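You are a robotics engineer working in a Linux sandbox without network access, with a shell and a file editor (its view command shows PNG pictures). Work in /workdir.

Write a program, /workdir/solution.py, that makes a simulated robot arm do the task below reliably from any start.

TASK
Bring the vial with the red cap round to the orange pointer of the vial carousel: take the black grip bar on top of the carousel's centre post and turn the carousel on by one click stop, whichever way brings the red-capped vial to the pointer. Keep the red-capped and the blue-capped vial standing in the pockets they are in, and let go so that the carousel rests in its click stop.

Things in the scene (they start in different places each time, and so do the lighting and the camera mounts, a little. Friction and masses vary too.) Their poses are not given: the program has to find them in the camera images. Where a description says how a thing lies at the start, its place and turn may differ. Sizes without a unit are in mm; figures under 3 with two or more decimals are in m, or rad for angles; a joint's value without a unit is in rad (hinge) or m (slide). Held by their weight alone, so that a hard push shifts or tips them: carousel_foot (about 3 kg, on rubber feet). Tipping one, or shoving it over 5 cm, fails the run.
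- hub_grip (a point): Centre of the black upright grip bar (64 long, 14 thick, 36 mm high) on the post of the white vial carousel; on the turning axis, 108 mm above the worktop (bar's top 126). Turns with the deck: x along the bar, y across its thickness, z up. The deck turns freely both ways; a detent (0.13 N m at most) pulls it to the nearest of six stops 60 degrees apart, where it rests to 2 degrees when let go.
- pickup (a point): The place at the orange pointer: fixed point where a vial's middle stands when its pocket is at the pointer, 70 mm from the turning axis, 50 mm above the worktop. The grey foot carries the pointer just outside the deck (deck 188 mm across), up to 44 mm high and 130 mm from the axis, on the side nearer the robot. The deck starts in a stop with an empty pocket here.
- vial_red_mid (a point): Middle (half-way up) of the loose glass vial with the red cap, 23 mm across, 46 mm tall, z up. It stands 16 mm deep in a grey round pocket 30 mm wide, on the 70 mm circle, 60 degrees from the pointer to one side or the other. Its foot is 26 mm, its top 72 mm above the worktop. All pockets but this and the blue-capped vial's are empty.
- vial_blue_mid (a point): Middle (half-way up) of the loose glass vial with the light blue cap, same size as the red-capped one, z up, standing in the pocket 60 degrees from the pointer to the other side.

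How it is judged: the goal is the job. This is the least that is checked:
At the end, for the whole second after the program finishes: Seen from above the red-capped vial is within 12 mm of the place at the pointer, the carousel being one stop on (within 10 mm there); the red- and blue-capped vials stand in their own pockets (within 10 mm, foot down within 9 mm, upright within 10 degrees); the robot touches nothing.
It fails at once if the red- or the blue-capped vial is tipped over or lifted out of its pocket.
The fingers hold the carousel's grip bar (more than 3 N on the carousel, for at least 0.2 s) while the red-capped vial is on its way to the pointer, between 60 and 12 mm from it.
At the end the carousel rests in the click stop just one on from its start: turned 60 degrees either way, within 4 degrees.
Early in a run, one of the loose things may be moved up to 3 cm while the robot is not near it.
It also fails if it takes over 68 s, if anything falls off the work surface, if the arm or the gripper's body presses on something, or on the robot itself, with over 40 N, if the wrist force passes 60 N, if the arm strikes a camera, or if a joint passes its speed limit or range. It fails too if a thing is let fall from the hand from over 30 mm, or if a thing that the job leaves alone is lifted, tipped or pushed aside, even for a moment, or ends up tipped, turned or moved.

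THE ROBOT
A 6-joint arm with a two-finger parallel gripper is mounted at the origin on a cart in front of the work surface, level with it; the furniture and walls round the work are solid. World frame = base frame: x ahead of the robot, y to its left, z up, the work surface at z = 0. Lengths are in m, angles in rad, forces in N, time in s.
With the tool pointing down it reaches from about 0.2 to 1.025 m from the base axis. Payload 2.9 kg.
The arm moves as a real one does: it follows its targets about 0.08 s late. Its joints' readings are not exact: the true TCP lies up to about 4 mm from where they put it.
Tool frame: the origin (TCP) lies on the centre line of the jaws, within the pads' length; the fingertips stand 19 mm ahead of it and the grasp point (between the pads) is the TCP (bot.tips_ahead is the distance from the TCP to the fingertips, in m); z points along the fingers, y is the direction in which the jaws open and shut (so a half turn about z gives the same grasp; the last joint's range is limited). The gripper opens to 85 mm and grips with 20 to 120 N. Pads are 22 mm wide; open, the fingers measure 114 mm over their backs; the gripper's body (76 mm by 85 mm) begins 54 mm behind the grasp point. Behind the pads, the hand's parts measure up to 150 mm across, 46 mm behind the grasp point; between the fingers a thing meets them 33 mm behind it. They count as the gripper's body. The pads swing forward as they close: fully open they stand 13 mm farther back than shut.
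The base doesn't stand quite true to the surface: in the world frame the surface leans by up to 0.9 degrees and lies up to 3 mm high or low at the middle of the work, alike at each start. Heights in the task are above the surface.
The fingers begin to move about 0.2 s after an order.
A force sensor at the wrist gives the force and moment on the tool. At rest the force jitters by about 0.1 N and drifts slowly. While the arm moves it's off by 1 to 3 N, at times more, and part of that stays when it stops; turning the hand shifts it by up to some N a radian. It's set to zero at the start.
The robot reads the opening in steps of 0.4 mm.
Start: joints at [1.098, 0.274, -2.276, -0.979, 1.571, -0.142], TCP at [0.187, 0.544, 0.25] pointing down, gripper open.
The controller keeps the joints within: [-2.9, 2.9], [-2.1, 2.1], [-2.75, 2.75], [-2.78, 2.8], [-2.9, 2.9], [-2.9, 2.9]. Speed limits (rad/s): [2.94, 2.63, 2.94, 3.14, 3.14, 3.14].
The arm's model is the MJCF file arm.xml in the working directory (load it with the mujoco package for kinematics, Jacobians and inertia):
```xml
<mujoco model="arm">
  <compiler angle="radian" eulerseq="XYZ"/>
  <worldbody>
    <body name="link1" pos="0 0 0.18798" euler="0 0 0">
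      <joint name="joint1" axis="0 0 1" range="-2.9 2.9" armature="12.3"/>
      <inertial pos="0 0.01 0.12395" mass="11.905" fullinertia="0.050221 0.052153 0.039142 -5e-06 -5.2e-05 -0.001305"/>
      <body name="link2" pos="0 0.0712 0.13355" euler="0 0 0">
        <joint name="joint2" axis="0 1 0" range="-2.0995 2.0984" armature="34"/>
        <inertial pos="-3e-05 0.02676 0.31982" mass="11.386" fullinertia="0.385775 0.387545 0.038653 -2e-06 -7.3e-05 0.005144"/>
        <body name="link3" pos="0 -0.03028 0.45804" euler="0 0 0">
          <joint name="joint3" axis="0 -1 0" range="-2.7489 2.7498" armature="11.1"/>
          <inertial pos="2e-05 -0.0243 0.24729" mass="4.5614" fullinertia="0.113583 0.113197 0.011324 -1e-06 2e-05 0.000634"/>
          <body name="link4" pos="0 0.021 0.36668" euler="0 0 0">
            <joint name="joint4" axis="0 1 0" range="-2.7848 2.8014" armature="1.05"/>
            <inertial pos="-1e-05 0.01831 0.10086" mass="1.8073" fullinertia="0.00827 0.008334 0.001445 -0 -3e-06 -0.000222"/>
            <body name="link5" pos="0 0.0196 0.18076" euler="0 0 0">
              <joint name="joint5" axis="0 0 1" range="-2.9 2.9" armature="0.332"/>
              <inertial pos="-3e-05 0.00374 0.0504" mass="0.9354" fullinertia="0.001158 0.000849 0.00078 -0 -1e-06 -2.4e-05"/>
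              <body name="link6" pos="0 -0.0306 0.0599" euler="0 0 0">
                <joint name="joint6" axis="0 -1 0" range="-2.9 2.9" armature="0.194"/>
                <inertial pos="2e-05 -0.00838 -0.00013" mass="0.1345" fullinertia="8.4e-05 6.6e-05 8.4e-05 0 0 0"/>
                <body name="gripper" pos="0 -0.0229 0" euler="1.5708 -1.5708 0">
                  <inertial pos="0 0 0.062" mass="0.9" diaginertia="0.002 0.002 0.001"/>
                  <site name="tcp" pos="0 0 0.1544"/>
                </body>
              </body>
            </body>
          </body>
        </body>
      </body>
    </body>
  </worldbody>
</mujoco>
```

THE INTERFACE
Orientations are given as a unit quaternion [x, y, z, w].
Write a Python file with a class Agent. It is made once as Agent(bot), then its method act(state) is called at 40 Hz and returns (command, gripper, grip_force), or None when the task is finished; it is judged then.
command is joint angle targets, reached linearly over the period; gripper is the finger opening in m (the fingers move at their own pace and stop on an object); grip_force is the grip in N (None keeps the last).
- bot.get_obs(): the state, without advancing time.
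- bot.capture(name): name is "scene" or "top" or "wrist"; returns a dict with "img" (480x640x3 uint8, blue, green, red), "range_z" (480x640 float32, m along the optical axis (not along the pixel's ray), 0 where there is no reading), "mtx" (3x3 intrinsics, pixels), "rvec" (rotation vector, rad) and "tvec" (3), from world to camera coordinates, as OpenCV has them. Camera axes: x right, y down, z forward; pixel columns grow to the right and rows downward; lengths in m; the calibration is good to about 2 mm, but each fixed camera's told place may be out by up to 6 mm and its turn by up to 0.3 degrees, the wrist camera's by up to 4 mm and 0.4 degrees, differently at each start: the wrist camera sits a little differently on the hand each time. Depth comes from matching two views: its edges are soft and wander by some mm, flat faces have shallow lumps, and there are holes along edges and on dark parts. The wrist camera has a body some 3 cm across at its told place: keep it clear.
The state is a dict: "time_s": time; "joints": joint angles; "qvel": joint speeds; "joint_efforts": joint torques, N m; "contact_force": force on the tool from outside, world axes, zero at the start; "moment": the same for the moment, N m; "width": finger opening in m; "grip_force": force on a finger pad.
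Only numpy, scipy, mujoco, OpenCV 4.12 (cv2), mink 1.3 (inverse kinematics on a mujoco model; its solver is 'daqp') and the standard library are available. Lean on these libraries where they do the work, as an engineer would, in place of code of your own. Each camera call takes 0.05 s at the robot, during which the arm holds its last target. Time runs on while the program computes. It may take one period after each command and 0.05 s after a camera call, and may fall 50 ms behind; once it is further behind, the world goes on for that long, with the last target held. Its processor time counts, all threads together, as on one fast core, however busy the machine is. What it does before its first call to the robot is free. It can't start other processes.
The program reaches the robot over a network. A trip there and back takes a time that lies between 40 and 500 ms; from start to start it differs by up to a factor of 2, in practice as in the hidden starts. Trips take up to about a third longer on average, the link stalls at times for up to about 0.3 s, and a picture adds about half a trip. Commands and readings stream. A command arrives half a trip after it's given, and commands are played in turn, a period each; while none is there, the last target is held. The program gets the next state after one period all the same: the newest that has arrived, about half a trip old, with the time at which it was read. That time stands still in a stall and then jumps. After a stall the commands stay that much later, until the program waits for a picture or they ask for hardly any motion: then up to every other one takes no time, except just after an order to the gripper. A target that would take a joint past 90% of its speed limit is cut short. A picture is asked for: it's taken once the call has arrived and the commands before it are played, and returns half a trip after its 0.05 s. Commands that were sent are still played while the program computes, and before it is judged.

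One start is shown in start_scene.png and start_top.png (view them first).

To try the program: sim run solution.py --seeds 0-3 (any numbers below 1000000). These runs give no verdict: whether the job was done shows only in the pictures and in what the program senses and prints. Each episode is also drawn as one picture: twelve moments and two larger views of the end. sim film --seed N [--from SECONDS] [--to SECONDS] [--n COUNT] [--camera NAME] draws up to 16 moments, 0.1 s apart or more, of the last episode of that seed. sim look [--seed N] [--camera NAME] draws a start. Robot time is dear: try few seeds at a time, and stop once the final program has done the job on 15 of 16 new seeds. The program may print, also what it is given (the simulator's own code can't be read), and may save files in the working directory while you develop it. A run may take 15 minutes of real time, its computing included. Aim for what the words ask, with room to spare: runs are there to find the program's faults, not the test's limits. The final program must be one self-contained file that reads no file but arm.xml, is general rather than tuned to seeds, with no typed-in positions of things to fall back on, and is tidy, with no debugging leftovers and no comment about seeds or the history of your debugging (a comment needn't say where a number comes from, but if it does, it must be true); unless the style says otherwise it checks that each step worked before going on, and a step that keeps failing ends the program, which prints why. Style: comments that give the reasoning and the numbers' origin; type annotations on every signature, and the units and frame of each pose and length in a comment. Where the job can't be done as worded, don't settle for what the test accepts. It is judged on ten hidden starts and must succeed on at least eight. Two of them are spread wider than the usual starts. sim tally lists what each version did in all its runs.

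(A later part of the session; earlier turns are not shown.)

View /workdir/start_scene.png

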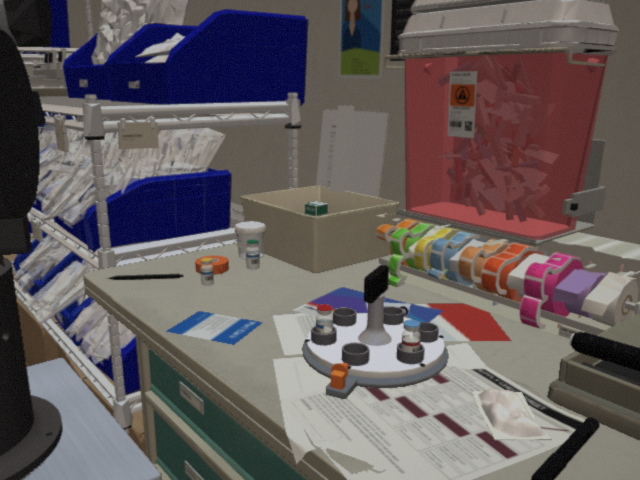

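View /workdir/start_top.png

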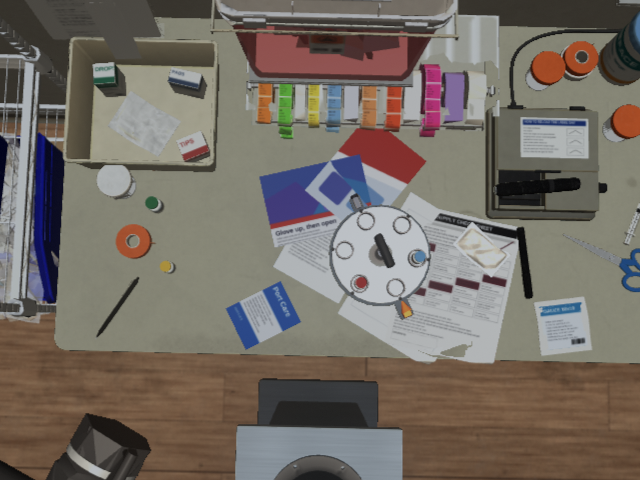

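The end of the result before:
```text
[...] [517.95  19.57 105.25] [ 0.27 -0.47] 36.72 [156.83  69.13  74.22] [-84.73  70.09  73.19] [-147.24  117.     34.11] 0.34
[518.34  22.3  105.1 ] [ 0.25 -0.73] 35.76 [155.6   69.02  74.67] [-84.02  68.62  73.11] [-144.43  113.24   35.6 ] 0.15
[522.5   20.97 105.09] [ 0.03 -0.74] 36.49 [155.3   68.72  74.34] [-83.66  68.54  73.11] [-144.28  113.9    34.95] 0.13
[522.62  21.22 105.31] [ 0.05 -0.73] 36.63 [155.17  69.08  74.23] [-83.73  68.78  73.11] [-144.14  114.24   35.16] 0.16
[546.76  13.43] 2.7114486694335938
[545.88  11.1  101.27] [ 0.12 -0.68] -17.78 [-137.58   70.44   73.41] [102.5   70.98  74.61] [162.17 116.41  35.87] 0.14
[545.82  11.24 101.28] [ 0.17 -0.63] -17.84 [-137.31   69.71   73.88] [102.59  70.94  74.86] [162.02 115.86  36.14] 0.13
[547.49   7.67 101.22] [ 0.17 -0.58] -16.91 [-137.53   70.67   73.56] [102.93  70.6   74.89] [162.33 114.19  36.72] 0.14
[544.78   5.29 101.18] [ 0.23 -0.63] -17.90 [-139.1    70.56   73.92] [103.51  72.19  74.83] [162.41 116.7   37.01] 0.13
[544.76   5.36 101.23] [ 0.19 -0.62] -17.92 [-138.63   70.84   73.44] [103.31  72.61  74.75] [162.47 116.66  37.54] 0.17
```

```bash
cd /workdir; cat > t2.py <<'E'
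import pickle,glob,time,numpy as np,solution as S
np.set_printoptions(precision=2,suppress=True)
for f in sorted(glob.glob('data/w_*')):
    top,c,D=pickle.load(open(f,'rb'))
    t=time.process_time();p=S.Picture(top);t1=time.process_time();S.find_carousel(p);print(t1-t,time.process_time()-t1)
    for w,q,st in D[1:4:2]:
        t=time.process_time();p=S.Picture(w);s=S.sight_carousel(p,c);t=time.process_time()-t
        h=(p.points-s.hub)@s.axis*1e3+108;r=p.radius_from(s.hub)
        print('table',np.median(h[(r>.11)&(r<.16)&(h<12)]),'bar top',np.percentile(h[(r<.03)&(h>110)&(h<140)],[50,75,90]),t)
        for v in (s.red,s.blue,):
            u=p.project((s.hub+v)[None])[0].astype(int);print(p.hsv[u[1],u[0]],end='')
        m=(r>.1)&(r<.135)&(h>30)&(h<50)&(p.hsv[...,1]>100);print(np.percentile(p.hsv[m],[5,50,95],axis=0).T.tolist())
E
python t2.py; OMP_NUM_THREADS=1 OPENBLAS_NUM_THREADS=1 python t2.py | head -3
```

```text
0.49006624600000004 0.2829822380000002
table -0.20021877654326659 bar top [122.96 123.7  124.2 ] 0.25622633000000006
[178 161 160][102 119 190][[13.0, 16.0, 20.0], [206.6, 231.0, 255.0], [145.0, 196.0, 199.0]]
table 0.016471687410771096 bar top [123.09 123.77 124.27] 0.25272034199999993
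[  0 165 162][102 115 193][[9.0, 14.0, 17.0], [169.3, 196.0, 210.0], [132.15, 194.0, 197.0]]
1.017688949 0.3260115109999999
table -0.30605103911892684 bar top [122.77 123.65 124.14] 0.20417155899999972
[  3 188 160][ 97 105 165][[12.0, 14.0, 102.84999999999994], [120.65, 255.0, 255.0], [101.65, 149.0, 195.7]]
table 0.02943089174640079 bar top [123.15 123.87 124.37] 0.15325357199999967
[  3 165 158][ 97  92 164][[11.0, 13.0, 14.0], [159.0, 180.0, 189.0], [145.55, 184.0, 193.0]]
0.03566749400000013 0.2941518519999997
table -0.4559348725445673 bar top [123.42 124.19 124.69] 0.1608014820000001
[  0 201 157][103 133 197][[12.0, 17.0, 21.0], [213.0, 255.0, 255.0], [118.85, 194.0, 197.0]]
table -0.13053768531231924 bar top [123.64 124.34 124.8 ] 0.20661750300000037
[  0 205 157][103 127 198][[13.0, 18.0, 20.0], [221.0, 255.0, 255.0], [144.55, 194.0, 197.0]]
0.05731310100000009 0.41260735699999995
table -0.20021877654326659 bar top [122.96 123.7  124.2 ] 0.2037657369999999
[178 161 160][102 119 190][[13.0, 16.0, 20.0], [206.6, 231.0, 255.0], [145.0, 196.0, 199.0]]
```

```bash
cd /workdir; sed -i 's/^RED_HUE = .*/RED_HUE = (165, 12)/; s/^ORANGE_HUE = .*/ORANGE_HUE = (5, 27)/; s/^BLUE_HUE = .*/BLUE_HUE = (82, 120)/' solution.py
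cat >> solution.py <<'E'


def merge_opposite(first: Sighting, second: Sighting) -> Sighting:
    """Mean of two sightings made with the hand half a turn apart."""
    # The camera's errors (4 mm, 0.4 degrees at 0.25 m) part the two by 12 mm at most.
    if np.linalg.norm(first.hub - second.hub) > 0.014:
        raise StepFailed("the two views disagree on where the bar is")
    yaw_gap = wrap(second.bar_yaw - first.bar_yaw, np.pi)
    if abs(yaw_gap) > np.radians(4):
        raise StepFailed("the two views disagree on how the bar is turned")

    def mean_seen(*spots: Array | None) -> Array | None:
        """Mean of those offsets (world, m) that were in sight."""
        seen = [spot for spot in spots if spot is not None]
        return np.mean(seen, axis=0) if seen else None

    axis = first.axis + second.axis
    return Sighting(
        hub=(first.hub + second.hub) / 2,
        axis=axis / np.linalg.norm(axis),
        bar_yaw=first.bar_yaw + yaw_gap / 2,
        red=mean_seen(first.red, second.red),
        blue=mean_seen(first.blue, second.blue),
        pointer=mean_seen(first.pointer, second.pointer),
    )


def turn_needed(seen: Sighting) -> float:
    """The one-stop turn (rad, anticlockwise from above) that brings the red cap to the pointer."""
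    if seen.red is None or seen.blue is None or seen.pointer is None:
        raise StepFailed("the two caps and the pointer are not all in sight")
    from_red = wrap(bearing(seen.pointer) - bearing(seen.red))
    from_blue = wrap(bearing(seen.pointer) - bearing(seen.blue))
    turn = float(np.copysign(STOP, from_red))
    if max(abs(from_red - turn), abs(from_blue + turn)) > STOP / 4:
        raise StepFailed("the caps are not one stop to each side of the pointer")
    return turn


def check_result(start: Sighting, end: Sighting, turn: float) -> None:
    """Raise StepFailed unless the deck has made the turn (rad) and has carried both vials along."""
    short = wrap(start.bar_yaw + turn - end.bar_yaw, np.pi)
    if abs(short) > np.radians(3):  # it rests to 2 degrees; 1 more for the measurement
        raise StepFailed(f"the deck rests {np.degrees(abs(short)):.1f} degrees off its stop")
    if end.red is None or end.blue is None:
        raise StepFailed("the two caps are not both in sight at their height")
    pickup = POCKET_CIRCLE * about_z(bearing(start.pointer))[:, 0]
    red_off = np.linalg.norm((end.red - pickup)[:2])
    blue_off = np.linalg.norm((end.blue - about_z(2 * turn) @ pickup)[:2])
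    if max(red_off, blue_off) > 0.009:  # a vial has 3.5 mm of play in its pocket
        raise StepFailed(f"caps out of place: red {red_off * 1e3:.0f}, blue {blue_off * 1e3:.0f} mm")
    print(
        f"done: deck {np.degrees(abs(short)):.1f} degrees from one stop on, red cap "
        f"{red_off * 1e3:.1f} mm from the pointer's place, blue {blue_off * 1e3:.1f} mm from its own"
    )


class Agent:
    """Runs the job as one generator, of which act() takes a command each period."""

    def __init__(self, bot: Any) -> None:
        self.bot = bot
        self.arm = mink.Configuration(mujoco.MjModel.from_xml_path("arm.xml"))
        self.tcp_task = mink.FrameTask("tcp", "site", position_cost=1.0, orientation_cost=1.0)
        self.state = bot.get_obs()
        self.arm.update(self.state["joints"])
        tcp = self.arm.get_transform_frame_to_world("tcp", "site")
        # What the hand is told to do.
        self.position = tcp.translation().copy()  # of the TCP (world, m)
        self.yaw = bearing(tcp.rotation().as_matrix()[:, 0])  # of tool x, along the pads' width
        self.axis = np.array([0.0, 0.0, 1.0])  # the fingers point down this line (world)
        self.opening = OPEN
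        self.tare = np.zeros(3)  # the force reading (world, N) with the hand touching nothing
        self.steps = self.run()

    def act(self, state: dict[str, Any]) -> Command | None:
        """The next command, or None when the job is over."""
        self.state = state
        return next(self.steps, None)

    # Motion

    def command(self) -> Command:
        """The command for the hand's present target."""
        lean = Rotation.from_rotvec(np.cross([0.0, 0.0, 1.0], self.axis)).as_matrix()  # small angle
        rotation = mink.SO3.from_matrix(lean @ about_z(self.yaw) @ np.diag([1.0, -1.0, -1.0]))
        self.tcp_task.set_target(mink.SE3.from_rotation_and_translation(rotation, self.position))
        for _ in range(2):  # the target moves little in a period, so two Newton steps reach it
            step = mink.solve_ik(self.arm, [self.tcp_task], 1.0, "daqp", damping=1e-9)
            self.arm.integrate_inplace(step, 1.0)
        if np.linalg.norm(self.tcp_task.compute_error(self.arm)) > 0.002:
            raise StepFailed("the hand's target is out of reach")
        return self.arm.q.copy(), self.opening, GRIP

    def force(self) -> Array:
        """Force on the hand (world, N) since the last tare."""
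        return self.state["contact_force"] - self.tare

    def wait_until(self, done: Callable[[], bool], what: str, each: Callable[[], None] | None = None
                   ) -> Steps:
        """Hold until the readings show done, calling each in every period.

        The readings decide, not a fixed pause, since the link's delay is not known.
        """
        for _ in range(round(4.0 / PERIOD)):  # several times the slowest trip plus a stall
            if each:
                each()
            yield self.command()
            if done():
                return
        raise StepFailed(f"timed out waiting for {what}")

    def at_rest(self) -> bool:
        """Whether the arm stands at its target; joint friction leaves up to about 0.002 rad."""
        lag = np.abs(self.state["joints"] - self.arm.q).max()
        return lag < 0.005 and np.abs(self.state["qvel"]).max() < 0.008

    def move(self, position: Array, yaw: float, speed: float = 0.2,
             each: Callable[[], None] | None = None) -> Steps:
        """Go straight to a TCP position (world, m) and yaw at a mean speed (m/s), and stop there."""
        start, start_yaw = self.position.copy(), self.yaw
        # A mean 1.1 rad/s peaks at 2.1, two thirds of the last joint's limit.
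        duration = max(np.linalg.norm(position - start) / speed, abs(yaw - start_yaw) / 1.1, 0.6)
        for progress in ease(duration):
            if each:
                each()
            self.position = start + progress * (position - start)
            self.yaw = start_yaw + progress * (yaw - start_yaw)
            yield self.command()
        yield from self.wait_until(self.at_rest, "the arm to reach its target", each)

    def watch_for_bump(self) -> None:
        """Stop a move on which the hand should touch nothing."""
        if np.linalg.norm(self.force()) > BUMP_FORCE:
            raise StepFailed("the hand met something on its way down")

    def give_way(self) -> None:
        """Shift the hand's target a little along the force on it."""
        force = self.force()
        size = np.linalg.norm(force)
        if size > JAM_FORCE:
            raise StepFailed(f"the bar pushes back with {size:.0f} N")
        if size > DEADBAND:
            self.position = self.position + GIVE * PERIOD * (size - DEADBAND) * force / size

    # The steps of the job

    def retry(self, step: Callable[[], Steps]) -> Steps:
        """Run a step that touches nothing until it works, a few times at most."""
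        for _ in range(TRIES - 1):
            try:
                return (yield from step())
            except StepFailed as failure:
                print(f"looking again: {failure}")
        return (yield from step())

    def look(self) -> Sighting:
        """Measure the carousel below the hand, which must be at rest."""
        return sight_carousel(Picture(self.bot.capture("wrist")), self.position[:2])

    def go_above_carousel(self) -> Steps:
        """Find the carousel with the top camera and travel there, level, above the clutter."""
        yield self.command()
        place = find_carousel(Picture(self.bot.capture("top")))
        yield from self.move(np.append(place, TRAVEL_HEIGHT), bearing(place) + np.pi / 2)

    def survey(self) -> Steps:
        """Sight the carousel with the wrist camera to the left and to the right of the arm."""
        outward = bearing(self.position)
        side = np.copysign(np.pi / 2, self.yaw - outward)  # the nearer side first
        above = np.append(self.position[:2], VIEW_HEIGHT)
        yield from self.move(above, outward + side)
        first = self.look()
        # The views are only alike if the hand is over the axis; the carousel may have been moved.
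        if np.linalg.norm(first.hub[:2] - above[:2]) > 0.015:
            above[:2] = first.hub[:2]
            yield from self.move(above, outward + side)
            first = self.look()
        yield from self.move(above, outward - side)
        return merge_opposite(first, self.look())

    def plan(self) -> Steps:
        """Survey the carousel; returns the sighting and the turn (rad) to make."""
        seen = yield from self.survey()
        return seen, turn_needed(seen)

    def reach_bar(self, seen: Sighting, turn: float) -> Steps:
        """Lower the open fingers round the bar, in the grasp that leaves room for the turn (rad)."""
        # Of the two grasps, the one that is within a quarter turn of outward half-way through the
        # turn keeps the last joint within about 2.2 rad of its middle.
        outward = bearing(seen.hub)
        yaw = outward + wrap(seen.bar_yaw + turn / 2 - outward, np.pi) - turn / 2
        grasp = seen.hub + (TIP_HEIGHT + self.bot.tips_ahead - BAR_HEIGHT) * seen.axis
        self.opening, self.axis = CLEAR, seen.axis
        yield from self.move(grasp + 0.045 * seen.axis, yaw)  # tips 18 mm above the bar
        self.tare = self.state["contact_force"].copy()
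        yield from self.move(grasp, yaw, speed=0.03, each=self.watch_for_bump)
        self.tare = self.state["contact_force"].copy()

    def grip_bar(self) -> Steps:
        """Close slowly, so that the hand has time to centre itself if one pad touches first."""
        thickness = BAR_SIZE[1]
        self.opening = thickness + 0.008
        yield from self.wait_until(
            lambda: self.state["width"] < self.opening + 0.002, "the fingers to close in"
        )
        for self.opening in np.linspace(self.opening, thickness - 0.002, round(1.5 / PERIOD)):
            self.give_way()
            yield self.command()
        self.opening = 0.0
        yield from self.wait_until(self.holds_bar, "a grip on the bar", self.give_way)

    def holds_bar(self) -> bool:
        """Whether the pads press on something as thick as the bar."""
        return self.state["grip_force"] > GRIP / 2 and abs(self.state["width"] - BAR_SIZE[1]) < 0.004

    def turn_bar(self, turn: float) -> Steps:
        """Turn the held bar (rad), slowly enough that the hand can follow the true axis."""
        start = self.yaw
        for progress in ease(4.0):
            if not self.holds_bar():
                raise StepFailed("the grip on the bar was lost")
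            self.give_way()
            self.yaw = start + progress * turn
            yield self.command()
        yield from self.wait_until(self.at_rest, "the turn to end", self.give_way)

    def let_go(self) -> Steps:
        """Open the fingers, and only then rise clear of the bar."""
        self.opening = CLEAR
        yield from self.wait_until(lambda: self.state["width"] > CLEAR - 0.005, "the fingers to open")
        self.opening = OPEN
        yield from self.move(np.append(self.position[:2], VIEW_HEIGHT), self.yaw, speed=0.08)

    def do_job(self) -> Steps:
        """Survey, then grip, turn and check, making up what is missing if a try falls short."""
        yield from self.retry(self.go_above_carousel)
        start, turn = yield from self.retry(self.plan)
        seen, remaining = start, turn
        for _ in range(TRIES):
            try:
                yield from self.reach_bar(seen, remaining)
                yield from self.grip_bar()
                yield from self.turn_bar(remaining)
            except StepFailed as failure:
                print(f"letting go: {failure}")
            yield from self.let_go()
            seen = yield from self.retry(self.survey)
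            remaining = wrap(start.bar_yaw + turn - seen.bar_yaw, np.pi)
            if abs(remaining) <= np.radians(3) or self.state["time_s"] > TIME_LIMIT - ATTEMPT_TIME:
                break
        check_result(start, seen, turn)

    def run(self) -> Steps:
        """The job, ending with the reason if a step keeps failing."""
        try:
            yield from self.do_job()
        except StepFailed as failure:
            print(f"giving up: {failure}")
E
cat > mkdbg.sh <<'E'
cat solution.py > dbg.py; cat >> dbg.py <<'F'

import pickle as _pk, time as _tm
_A=Agent
class _Bot:
    def __init__(s,b): s.b=b;s.tips_ahead=b.tips_ahead;s.shots=[]
    def get_obs(s): return s.b.get_obs()
    def capture(s,n):
        r=s.b.capture(n);s.shots.append((n,r));return r
class Agent(_A):
    def __init__(s,b):
        super().__init__(_Bot(b));s.log=[];s.ph=None
    def act(s,st):
        r=super().act(st)
        g=s.steps;names=[]
        while g is not None and hasattr(g,'gi_code'): names.append(g.gi_code.co_name);g=g.gi_yieldfrom
        ph=[n for n in names if n not in('run','do_job','retry','move','wait_until','plan')]
        ph=ph[0] if ph else ''
        s.log.append(dict(st=st,ph=ph,p=s.position.copy(),yaw=s.yaw,op=s.opening,f=s.force(),q=s.arm.q.copy()))
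        if r is None:
            out=[]
            for ph in dict.fromkeys(l['ph'] for l in s.log):
                L=[l for l in s.log if l['ph']==ph]
                if ph in('grip_bar','turn_bar','let_go'):
                    out.append('%s t=%.1f F=%.1f give=%.2fmm'%(ph,L[0]['st']['time_s'],max(np.linalg.norm(l['f']) for l in L),1e3*np.linalg.norm((L[-1]['p']-L[0]['p'])[:2])))
            print(' | '.join(out))
            _pk.dump((s.log,s.bot.shots),open('data/r_%.3f.pkl'%_tm.time(),'wb'))
        return r
F
E
sh mkdbg.sh; sim run dbg.py --seeds 1,5
```

```text
seed 1: ran (35.45 s, 0.58 s of it while the program computed)
  peaks (forces smoothed over 0.04 s; joint_speed as a share of its limit): {'wrist_N': 18.44, 'joint_speed': 0.65}
  printed:
    letting go: timed out waiting for the turn to end
    done: deck 0.1 degrees from one stop on, red cap 1.5 mm from the pointer's place, blue 0.7 mm from its own
    grip_bar t=15.0 F=4.0 give=0.00mm | turn_bar t=17.7 F=18.2 give=0.32mm | let_go t=25.7 F=15.3 give=0.00mm
seed 5: ran (35.63 s, 1.01 s of it while the program computed)
  peaks (forces smoothed over 0.04 s; joint_speed as a share of its limit): {'wrist_N': 7.72, 'joint_speed': 0.65}
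  printed:
    done: deck 0.3 degrees from one stop on, red cap 1.2 mm from the pointer's place, blue 1.5 mm from its own
    grip_bar t=16.7 F=4.3 give=0.00mm | turn_bar t=19.7 F=8.2 give=0.29mm | let_go t=24.3 F=6.1 give=0.00mm
seed 1 drawn, picture: /workdir/pics/film_7_1.png
seed 5 drawn, picture: /workdir/pics/film_7_5.png
2 run
```

```bash
cd /workdir; cat > lg.py <<'E'
import pickle,glob,sys,numpy as np,mujoco
np.set_printoptions(precision=2,suppress=True,linewidth=200)
m=mujoco.MjModel.from_xml_path('arm.xml');d=mujoco.MjData(m)
for f in sorted(glob.glob('data/r_*'))[-int(sys.argv[1]):]:
    L,_=pickle.load(open(f,'rb'));print(f)
    L=[l for l in L if l['ph'] in('grip_bar','turn_bar','let_go')];p0=L[0]['p']
    for l in L[::int(sys.argv[2])]:
        s=l['st'];d.qpos[:]=s['joints'];mujoco.mj_kinematics(m,d);R=d.site_xmat[0].reshape(3,3)
        print(l['ph'][:4],'%.2f'%s['time_s'],'w%.1f/%.1f g%.0f'%(l['op']*1e3,s['width']*1e3,s['grip_force']),'yaw%.1f'%np.degrees(np.arctan2(R[1,0],R[0,0])),'cmd',(l['p']-p0)*1e3,'act',(d.site_xpos[0]-p0)*1e3,'Ftool',R.T@l['f'],'M',R.T@(s['moment']-L[0]['st']['moment']),'v%.3f'%abs(s['qvel']).max(),abs(s['qvel']).argmax())
E
python lg.py 2 10
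```

View /workdir/pics/film_7_1.png

```text
data/r_1799224411.265.pkl
grip 15.04 w22.0/45.0 g0 yaw36.6 cmd [0. 0. 0.] act [ 0.03 -0.38 -0.03] Ftool [0. 0. 0.] M [0. 0. 0.] v0.006 3
grip 15.29 w22.0/45.0 g0 yaw36.6 cmd [0. 0. 0.] act [ 0.06 -0.39  0.01] Ftool [-0.05  0.04 -0.04] M [-0.  0.  0.] v0.001 4
grip 15.53 w22.0/45.0 g0 yaw36.6 cmd [0. 0. 0.] act [ 0.06 -0.39  0.02] Ftool [-0.05 -0.04  0.08] M [0.   0.   0.01] v0.001 4
grip 15.81 w21.8/22.3 g0 yaw36.6 cmd [0. 0. 0.] act [ 0.07 -0.39  0.02] Ftool [ 0.05 -0.09 -0.06] M [ 0. -0.  0.] v0.001 4
grip 16.01 w20.1/21.9 g0 yaw36.6 cmd [0. 0. 0.] act [ 0.05 -0.39  0.01] Ftool [-0.11 -0.03  0.  ] M [ 0. -0. -0.] v0.001 1
grip 16.32 w18.4/21.9 g0 yaw36.7 cmd [0. 0. 0.] act [0.04 0.13 0.01] Ftool [ 0.04 -0.06 -0.04] M [0.01 0.   0.  ] v0.004 0
grip 16.56 w16.7/20.7 g0 yaw36.7 cmd [0. 0. 0.] act [0.04 0.24 0.01] Ftool [-0.1  -0.03  0.18] M [0.   0.   0.01] v0.001 1
grip 16.82 w15.1/19.1 g0 yaw36.7 cmd [0. 0. 0.] act [0.04 0.24 0.02] Ftool [-0.22 -0.11 -0.09] M [0. 0. 0.] v0.001 2
grip 17.07 w13.4/17.5 g0 yaw36.7 cmd [0. 0. 0.] act [ 0.03  0.24 -0.  ] Ftool [-0.15  0.07  0.12] M [0.   0.01 0.01] v0.001 1
grip 17.32 w0.0/15.9 g0 yaw36.7 cmd [0. 0. 0.] act [0.03 0.23 0.01] Ftool [-0.09 -0.07 -0.05] M [ 0. -0.  0.] v0.001 3
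grip 17.54 w0.0/14.3 g1 yaw36.7 cmd [0. 0. 0.] act [0.04 0.22 0.01] Ftool [-0.15  1.65 -0.07] M [-0.33  0.01  0.02] v0.001 0
turn 17.82 w0.0/13.5 g24 yaw36.7 cmd [ 0.01 -0.02  0.03] act [0.08 0.19 0.06] Ftool [-1.27  2.51 -6.45] M [-0.48 -0.21  0.02] v0.002 3
turn 18.07 w0.0/13.5 g24 yaw36.7 cmd [ 0.01 -0.04  0.08] act [0.09 0.2  0.06] Ftool [-1.18  2.46 -6.57] M [-0.48 -0.2   0.03] v0.001 3
turn 18.28 w0.0/13.5 g24 yaw36.7 cmd [ 0.01 -0.06  0.12] act [0.1  0.2  0.06] Ftool [-1.2   2.55 -6.68] M [-0.47 -0.2   0.03] v0.001 1
turn 18.57 w0.0/13.5 g24 yaw36.8 cmd [ 0.02 -0.08  0.17] act [0.09 0.2  0.06] Ftool [-1.34  2.42 -6.72] M [-0.47 -0.2   0.05] v0.072 5
turn 18.82 w0.0/13.5 g24 yaw38.5 cmd [ 0.02 -0.1   0.22] act [0.09 0.21 0.07] Ftool [-1.14  2.33 -6.78] M [-0.39 -0.23  0.11] v0.158 5
turn 19.00 w0.0/13.5 g25 yaw40.4 cmd [ 0.02 -0.11  0.27] act [0.08 0.21 0.06] Ftool [-1.27  1.85 -6.8 ] M [-0.31 -0.24  0.16] v0.224 5
turn 19.32 w0.0/13.5 g25 yaw45.6 cmd [ 0.02 -0.13  0.32] act [0.07 0.21 0.05] Ftool [-1.35  1.03 -7.44] M [-0.07 -0.28  0.24] v0.307 5
turn 19.57 w0.0/13.5 g26 yaw50.8 cmd [ 0.02 -0.14  0.38] act [0.07 0.22 0.05] Ftool [-1.23 -0.15 -7.96] M [ 0.14 -0.3   0.31] v0.410 5
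turn 19.80 w0.0/13.5 g26 yaw56.6 cmd [ 0.01 -0.15  0.44] act [0.07 0.23 0.05] Ftool [-1.12 -0.84 -8.77] M [ 0.41 -0.3   0.32] v0.460 5
turn 20.06 w0.0/13.5 g26 yaw63.7 cmd [-0.01 -0.14  0.51] act [0.06 0.23 0.05] Ftool [-0.75 -3.33 -9.6 ] M [ 0.72 -0.27  0.26] v0.488 5
turn 20.30 w0.0/13.5 g25 yaw70.5 cmd [-0.04 -0.13  0.6 ] act [0.04 0.24 0.03] Ftool [ -0.23  -4.16 -10.01] M [ 1.02 -0.2   0.17] v0.483 5
turn 20.57 w0.0/13.5 g25 yaw77.7 cmd [-0.08 -0.12  0.69] act [0.03 0.25 0.04] Ftool [  0.31  -5.42 -11.4 ] M [ 1.36 -0.09  0.1 ] v0.448 5
turn 20.77 w0.0/13.5 g25 yaw82.6 cmd [-0.12 -0.11  0.79] act [0.03 0.25 0.03] Ftool [  0.99  -6.41 -12.13] M [1.58 0.02 0.08] v0.399 5
turn 21.05 w0.0/13.5 g25 yaw88.4 cmd [-0.18 -0.09  0.9 ] act [0.02 0.25 0.03] Ftool [  1.96  -7.35 -12.93] M [1.81 0.18 0.06] v0.309 5
turn 21.30 w0.0/13.5 g26 yaw92.1 cmd [-0.23 -0.08  1.03] act [-0.1   0.26 -0.01] Ftool [  1.98  -1.65 -17.15] M [0.74 0.16 0.07] v0.219 5
turn 21.57 w0.0/13.5 g26 yaw94.7 cmd [-0.24 -0.06  1.18] act [-0.11  0.25  0.  ] Ftool [  1.96  -2.28 -17.64] M [0.86 0.2  0.05] v0.121 5
turn 21.79 w0.0/13.5 g26 yaw95.8 cmd [-0.27 -0.05  1.34] act [-0.11  0.26 -0.  ] Ftool [  2.35  -2.23 -17.76] M [0.91 0.21 0.04] v0.051 5
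turn 22.07 w0.0/13.5 g26 yaw96.2 cmd [-0.29 -0.03  1.5 ] act [-0.12  0.26 -0.  ] Ftool [  2.26  -2.34 -17.87] M [0.93 0.22 0.03] v0.002 5
turn 22.32 w0.0/13.5 g26 yaw96.2 cmd [-0.31 -0.02  1.66] act [-0.12  0.26 -0.  ] Ftool [  2.14  -2.4  -17.83] M [0.92 0.22 0.02] v0.001 1
turn 22.55 w0.0/13.5 g26 yaw96.2 cmd [-0.34 -0.    1.82] act [-0.11  0.26  0.  ] Ftool [  2.21  -2.47 -17.84] M [0.93 0.22 0.03] v0.001 5
turn 22.82 w0.0/13.5 g26 yaw96.2 cmd [-0.36  0.02  1.97] act [-0.11  0.25  0.01] Ftool [  2.19  -2.4  -17.76] M [0.93 0.22 0.03] v0.001 3
turn 23.05 w0.0/13.5 g26 yaw96.2 cmd [-0.38  0.03  2.13] act [-0.12  0.26 -0.01] Ftool [  2.31  -2.46 -17.75] M [0.93 0.22 0.03] v0.001 4
turn 23.25 w0.0/13.5 g26 yaw96.2 cmd [-0.41  0.05  2.29] act [-0.12  0.26 -0.01] Ftool [  2.13  -2.49 -17.9 ] M [0.92 0.22 0.03] v0.001 3
turn 23.57 w0.0/13.5 g26 yaw96.2 cmd [-0.43  0.06  2.45] act [-0.12  0.26 -0.  ] Ftool [  2.23  -2.53 -17.81] M [0.93 0.22 0.03] v0.001 4
turn 23.80 w0.0/13.5 g26 yaw96.2 cmd [-0.45  0.08  2.61] act [-0.12  0.26 -0.01] Ftool [  2.27  -2.46 -17.87] M [0.92 0.22 0.03] v0.001 3
turn 24.02 w0.0/13.5 g26 yaw96.2 cmd [-0.48  0.09  2.77] act [-0.11  0.25  0.  ] Ftool [  2.26  -2.37 -17.82] M [0.92 0.22 0.03] v0.001 1
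turn 24.31 w0.0/13.5 g26 yaw96.2 cmd [-0.5   0.11  2.93] act [-0.12  0.26 -0.  ] Ftool [  2.24  -2.46 -17.82] M [0.93 0.22 0.04] v0.001 3
turn 24.57 w0.0/13.5 g26 yaw96.2 cmd [-0.52  0.12  3.09] act [-0.12  0.26 -0.  ] Ftool [  2.2   -2.46 -17.84] M [0.92 0.21 0.03] v0.001 4
turn 24.82 w0.0/13.5 g24 yaw96.2 cmd [-0.54  0.14  3.23] act [-0.24  0.27  0.07] Ftool [ 0.96  4.17 -5.18] M [-0.37 -0.01  0.03] v0.012 3
turn 25.05 w0.0/13.5 g24 yaw96.3 cmd [-0.48  0.14  3.21] act [-0.73  0.32  0.2 ] Ftool [-0.9  11.13 10.9 ] M [-1.79 -0.32  0.03] v0.009 3
turn 25.30 w0.0/13.5 g25 yaw96.3 cmd [-0.39  0.15  3.11] act [-1.14  0.38  0.2 ] Ftool [-0.76 10.26 11.29] M [-1.62 -0.31  0.03] v0.001 4
turn 25.55 w0.0/13.5 g25 yaw96.3 cmd [-0.3   0.15  3.01] act [-1.14  0.38  0.19] Ftool [-0.79 10.28 11.43] M [-1.62 -0.31  0.03] v0.002 4
let_ 25.80 w45.0/13.5 g25 yaw96.3 cmd [-0.27  0.15  2.98] act [-1.14  0.38  0.19] Ftool [-0.76 10.3  11.25] M [-1.63 -0.31  0.03] v0.001 0
let_ 26.07 w45.0/13.5 g25 yaw96.3 cmd [-0.27  0.15  2.98] act [-1.13  0.37  0.2 ] Ftool [-0.79 10.32 11.21] M [-1.63 -0.31  0.03] v0.001 4
let_ 26.32 w45.0/26.7 g0 yaw96.3 cmd [-0.27  0.15  2.98] act [-1.15  0.38  0.2 ] Ftool [ 1.16  2.54 -0.19] M [-0.02  0.01  0.02] v0.019 5
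let_ 26.57 w85.0/45.0 g0 yaw96.6 cmd [-0.27  0.15  4.64] act [-0.71  0.33  2.23] Ftool [1.09 2.27 0.19] M [-0.01  0.01  0.01] v0.018 1
let_ 26.80 w85.0/45.0 g0 yaw96.6 cmd [-0.27  0.15 24.24] act [-0.59  0.31  2.79] Ftool [ 0.91  2.13 -0.02] M [-0.01  0.01  0.01] v0.004 5
let_ 27.06 w85.0/53.3 g0 yaw96.6 cmd [-0.27  0.15 59.91] act [-1.28  0.39  4.24] Ftool [1.4  2.05 0.32] M [0.   0.01 0.01] v0.106 1
let_ 27.26 w85.0/81.2 g0 yaw96.6 cmd [-0.27  0.15 88.06] act [-2.01  0.23  9.04] Ftool [0.91 2.11 0.9 ] M [-0.01  0.01  0.01] v0.307 3
let_ 27.56 w85.0/85.2 g0 yaw96.6 cmd [-0.27  0.15 94.67] act [-4.7   0.56 45.2 ] Ftool [0.81 2.61 0.09] M [-0.01  0.    0.01] v0.595 3
let_ 27.82 w85.0/85.2 g0 yaw96.6 cmd [-0.27  0.15 94.67] act [-3.13  0.38 81.98] Ftool [ 1.02  1.85 -0.69] M [-0.01  0.    0.02] v0.394 3
let_ 28.07 w85.0/85.2 g0 yaw96.6 cmd [-0.27  0.15 94.67] act [-1.46  0.17 95.05] Ftool [ 0.99  2.41 -0.29] M [-0.02  0.01  0.01] v0.037 3
data/r_1799224414.732.pkl
grip 16.73 w22.0/45.0 g0 yaw-17.8 cmd [0. 0. 0.] act [ 0.02 -0.36 -0.02] Ftool [0. 0. 0.] M [0. 0. 0.] v0.004 3
grip 16.98 w22.0/45.0 g0 yaw-17.8 cmd [0. 0. 0.] act [ 0.05 -0.35  0.01] Ftool [-0.08  0.08 -0.05] M [-0.   -0.01 -0.  ] v0.000 3
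grip 17.22 w22.0/45.0 g0 yaw-17.8 cmd [0. 0. 0.] act [ 0.05 -0.34  0.  ] Ftool [-0.07 -0.03 -0.12] M [-0.    0.   -0.01] v0.001 3
grip 17.48 w22.0/43.8 g0 yaw-17.8 cmd [0. 0. 0.] act [ 0.04 -0.35  0.  ] Ftool [-0.    0.04  0.02] M [ 0.    0.   -0.01] v0.001 3
grip 17.68 w21.3/21.9 g0 yaw-17.8 cmd [0. 0. 0.] act [ 0.04 -0.35  0.  ] Ftool [-0.02  0.02 -0.13] M [-0. -0.  0.] v0.001 3
grip 17.97 w19.6/21.9 g0 yaw-17.8 cmd [0. 0. 0.] act [ 0.05 -0.34  0.01] Ftool [0.02 0.22 0.05] M [-0.02  0.01 -0.  ] v0.004 0
grip 18.23 w17.9/21.9 g0 yaw-17.7 cmd [0. 0. 0.] act [0.04 0.27 0.01] Ftool [-0.01  0.1  -0.05] M [-0.01 -0.   -0.01] v0.001 3
grip 18.46 w16.2/21.5 g0 yaw-17.7 cmd [0. 0. 0.] act [0.04 0.29 0.01] Ftool [-0.03  0.05 -0.  ] M [-0.01  0.   -0.  ] v0.001 3
grip 18.73 w14.5/19.9 g0 yaw-17.7 cmd [0. 0. 0.] act [0.03 0.28 0.  ] Ftool [ 0.01  0.11 -0.02] M [-0.01 -0.    0.  ] v0.001 0
grip 18.97 w12.8/18.3 g0 yaw-17.7 cmd [0. 0. 0.] act [0.04 0.28 0.01] Ftool [-0.05  0.04  0.05] M [-0.01 -0.   -0.  ] v0.001 4
grip 19.18 w0.0/16.7 g0 yaw-17.7 cmd [0. 0. 0.] act [0.04 0.28 0.01] Ftool [-0.1  -0.01 -0.08] M [-0.01  0.   -0.01] v0.001 3
grip 19.45 w0.0/15.1 g0 yaw-17.7 cmd [0. 0. 0.] act [0.03 0.28 0.01] Ftool [-0.06 -0.03 -0.08] M [-0.01 -0.   -0.01] v0.001 3
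turn 19.71 w0.0/13.5 g20 yaw-17.7 cmd [-0.01 -0.    0.01] act [0.03 0.07 0.03] Ftool [-2.44  1.29 -6.24] M [-0.24 -0.47 -0.02] v0.001 3
turn 19.88 w0.0/13.5 g24 yaw-17.7 cmd [-0.03 -0.01  0.06] act [0.02 0.07 0.03] Ftool [-2.78  1.32 -7.12] M [-0.24 -0.5  -0.02] v0.001 5
turn 20.23 w0.0/13.5 g24 yaw-17.7 cmd [-0.05 -0.01  0.12] act [0.02 0.07 0.03] Ftool [-2.61  1.47 -7.18] M [-0.25 -0.5  -0.02] v0.001 3
turn 20.48 w0.0/13.5 g24 yaw-17.7 cmd [-0.07 -0.01  0.17] act [0.04 0.07 0.04] Ftool [-2.62  1.27 -7.22] M [-0.25 -0.49 -0.02] v0.002 3
turn 20.68 w0.0/13.5 g24 yaw-18.1 cmd [-0.09 -0.02  0.23] act [0.03 0.07 0.03] Ftool [-2.65  1.45 -7.17] M [-0.25 -0.5  -0.05] v0.059 5
turn 20.98 w0.0/13.5 g24 yaw-19.7 cmd [-0.11 -0.02  0.28] act [0.04 0.06 0.04] Ftool [-2.44  1.49 -7.33] M [-0.26 -0.49 -0.11] v0.146 5
turn 21.23 w0.0/13.5 g25 yaw-22.5 cmd [-0.14 -0.03  0.33] act [0.03 0.07 0.04] Ftool [-2.15  1.47 -7.28] M [-0.27 -0.46 -0.17] v0.239 5
turn 21.48 w0.0/13.5 g25 yaw-26.2 cmd [-0.15 -0.03  0.39] act [0.04 0.08 0.04] Ftool [-2.31  1.53 -7.2 ] M [-0.28 -0.44 -0.2 ] v0.248 5
turn 21.72 w0.0/13.5 g25 yaw-30.9 cmd [-0.18 -0.04  0.44] act [0.03 0.07 0.04] Ftool [-2.17  1.8  -7.16] M [-0.29 -0.41 -0.28] v0.395 5
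turn 21.98 w0.0/13.5 g25 yaw-37.4 cmd [-0.19 -0.04  0.5 ] act [0.03 0.07 0.04] Ftool [-1.6   1.79 -6.99] M [-0.3  -0.37 -0.29] v0.457 5
turn 22.23 w0.0/13.5 g25 yaw-43.8 cmd [-0.21 -0.04  0.55] act [0.04 0.09 0.04] Ftool [-1.44  1.38 -6.9 ] M [-0.27 -0.34 -0.24] v0.484 5
turn 22.46 w0.0/13.5 g25 yaw-50.3 cmd [-0.22 -0.04  0.6 ] act [0.04 0.09 0.04] Ftool [-1.2   1.49 -6.86] M [-0.23 -0.31 -0.16] v0.488 5
turn 22.69 w0.0/13.5 g24 yaw-56.7 cmd [-0.24 -0.04  0.65] act [0.04 0.09 0.03] Ftool [-1.26  1.32 -6.52] M [-0.2  -0.29 -0.08] v0.464 5
turn 22.94 w0.0/13.5 g24 yaw-63.0 cmd [-0.25 -0.04  0.69] act [0.05 0.08 0.04] Ftool [-0.95  1.44 -5.9 ] M [-0.18 -0.27 -0.01] v0.368 5
turn 23.19 w0.0/13.5 g24 yaw-68.3 cmd [-0.26 -0.04  0.73] act [0.04 0.08 0.04] Ftool [-1.04  1.2  -6.09] M [-0.15 -0.25 -0.01] v0.338 5
turn 23.48 w0.0/13.5 g24 yaw-73.0 cmd [-0.27 -0.04  0.77] act [0.04 0.09 0.04] Ftool [-0.64  1.22 -6.23] M [-0.13 -0.24 -0.02] v0.236 5
turn 23.72 w0.0/13.5 g24 yaw-75.6 cmd [-0.28 -0.04  0.81] act [0.05 0.09 0.04] Ftool [-0.34  1.33 -5.8 ] M [-0.13 -0.22 -0.01] v0.147 5
turn 23.88 w0.0/13.5 g24 yaw-76.7 cmd [-0.28 -0.04  0.85] act [0.05 0.09 0.04] Ftool [-0.3   0.98 -5.9 ] M [-0.13 -0.21  0.02] v0.092 5
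turn 24.23 w0.0/13.5 g24 yaw-77.6 cmd [-0.29 -0.04  0.89] act [0.04 0.09 0.04] Ftool [-0.15  1.08 -5.85] M [-0.13 -0.22  0.03] v0.012 5
let_ 24.48 w45.0/13.5 g24 yaw-77.7 cmd [-0.29 -0.04  0.89] act [0.05 0.09 0.04] Ftool [-0.08  1.02 -5.82] M [-0.12 -0.21  0.04] v0.001 3
let_ 24.70 w45.0/13.5 g24 yaw-77.7 cmd [-0.29 -0.04  0.89] act [0.04 0.09 0.03] Ftool [-0.17  1.02 -5.87] M [-0.13 -0.21  0.03] v0.001 4
let_ 24.98 w45.0/13.5 g24 yaw-77.7 cmd [-0.29 -0.04  0.89] act [0.04 0.09 0.04] Ftool [-0.12  1.06 -5.96] M [-0.12 -0.22  0.03] v0.000 0
let_ 25.23 w85.0/44.6 g0 yaw-77.8 cmd [-0.29 -0.04  0.96] act [-0.73  0.18 -0.33] Ftool [1.6  0.54 0.15] M [-0.04  0.11  0.05] v0.019 5
let_ 25.46 w85.0/45.0 g0 yaw-77.8 cmd [-0.29 -0.04 10.51] act [-0.74  0.19 -0.34] Ftool [1.43 0.71 0.07] M [-0.04  0.1   0.06] v0.001 4
let_ 25.65 w85.0/45.0 g0 yaw-77.8 cmd [-0.29 -0.04 40.54] act [-0.8   0.19 -0.42] Ftool [1.49 0.44 0.1 ] M [-0.03  0.1   0.06] v0.022 3
let_ 25.98 w85.0/48.6 g0 yaw-77.8 cmd [-0.29 -0.04 76.22] act [-0.96  0.21  1.55] Ftool [1.5  0.59 0.25] M [-0.04  0.09  0.06] v0.099 3
let_ 26.21 w85.0/80.0 g0 yaw-77.8 cmd [-0.29 -0.04 96.5 ] act [-1.85  0.33 10.04] Ftool [1.18 0.98 0.54] M [-0.03  0.1   0.06] v0.314 3
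let_ 26.46 w85.0/85.2 g0 yaw-77.8 cmd [-0.29 -0.04 98.78] act [-5.25  0.81 40.59] Ftool [1.06 0.19 1.18] M [-0.05  0.09  0.05] v0.537 3
let_ 26.72 w85.0/85.2 g0 yaw-77.8 cmd [-0.29 -0.04 98.78] act [-4.44  0.71 78.61] Ftool [ 1.68  0.77 -0.12] M [-0.04  0.09  0.04] v0.427 3
let_ 26.94 w85.0/85.2 g0 yaw-77.8 cmd [-0.29 -0.04 98.78] act [-3.02  0.51 96.98] Ftool [ 1.28  0.66 -0.21] M [-0.05  0.09  0.05] v0.127 3
```

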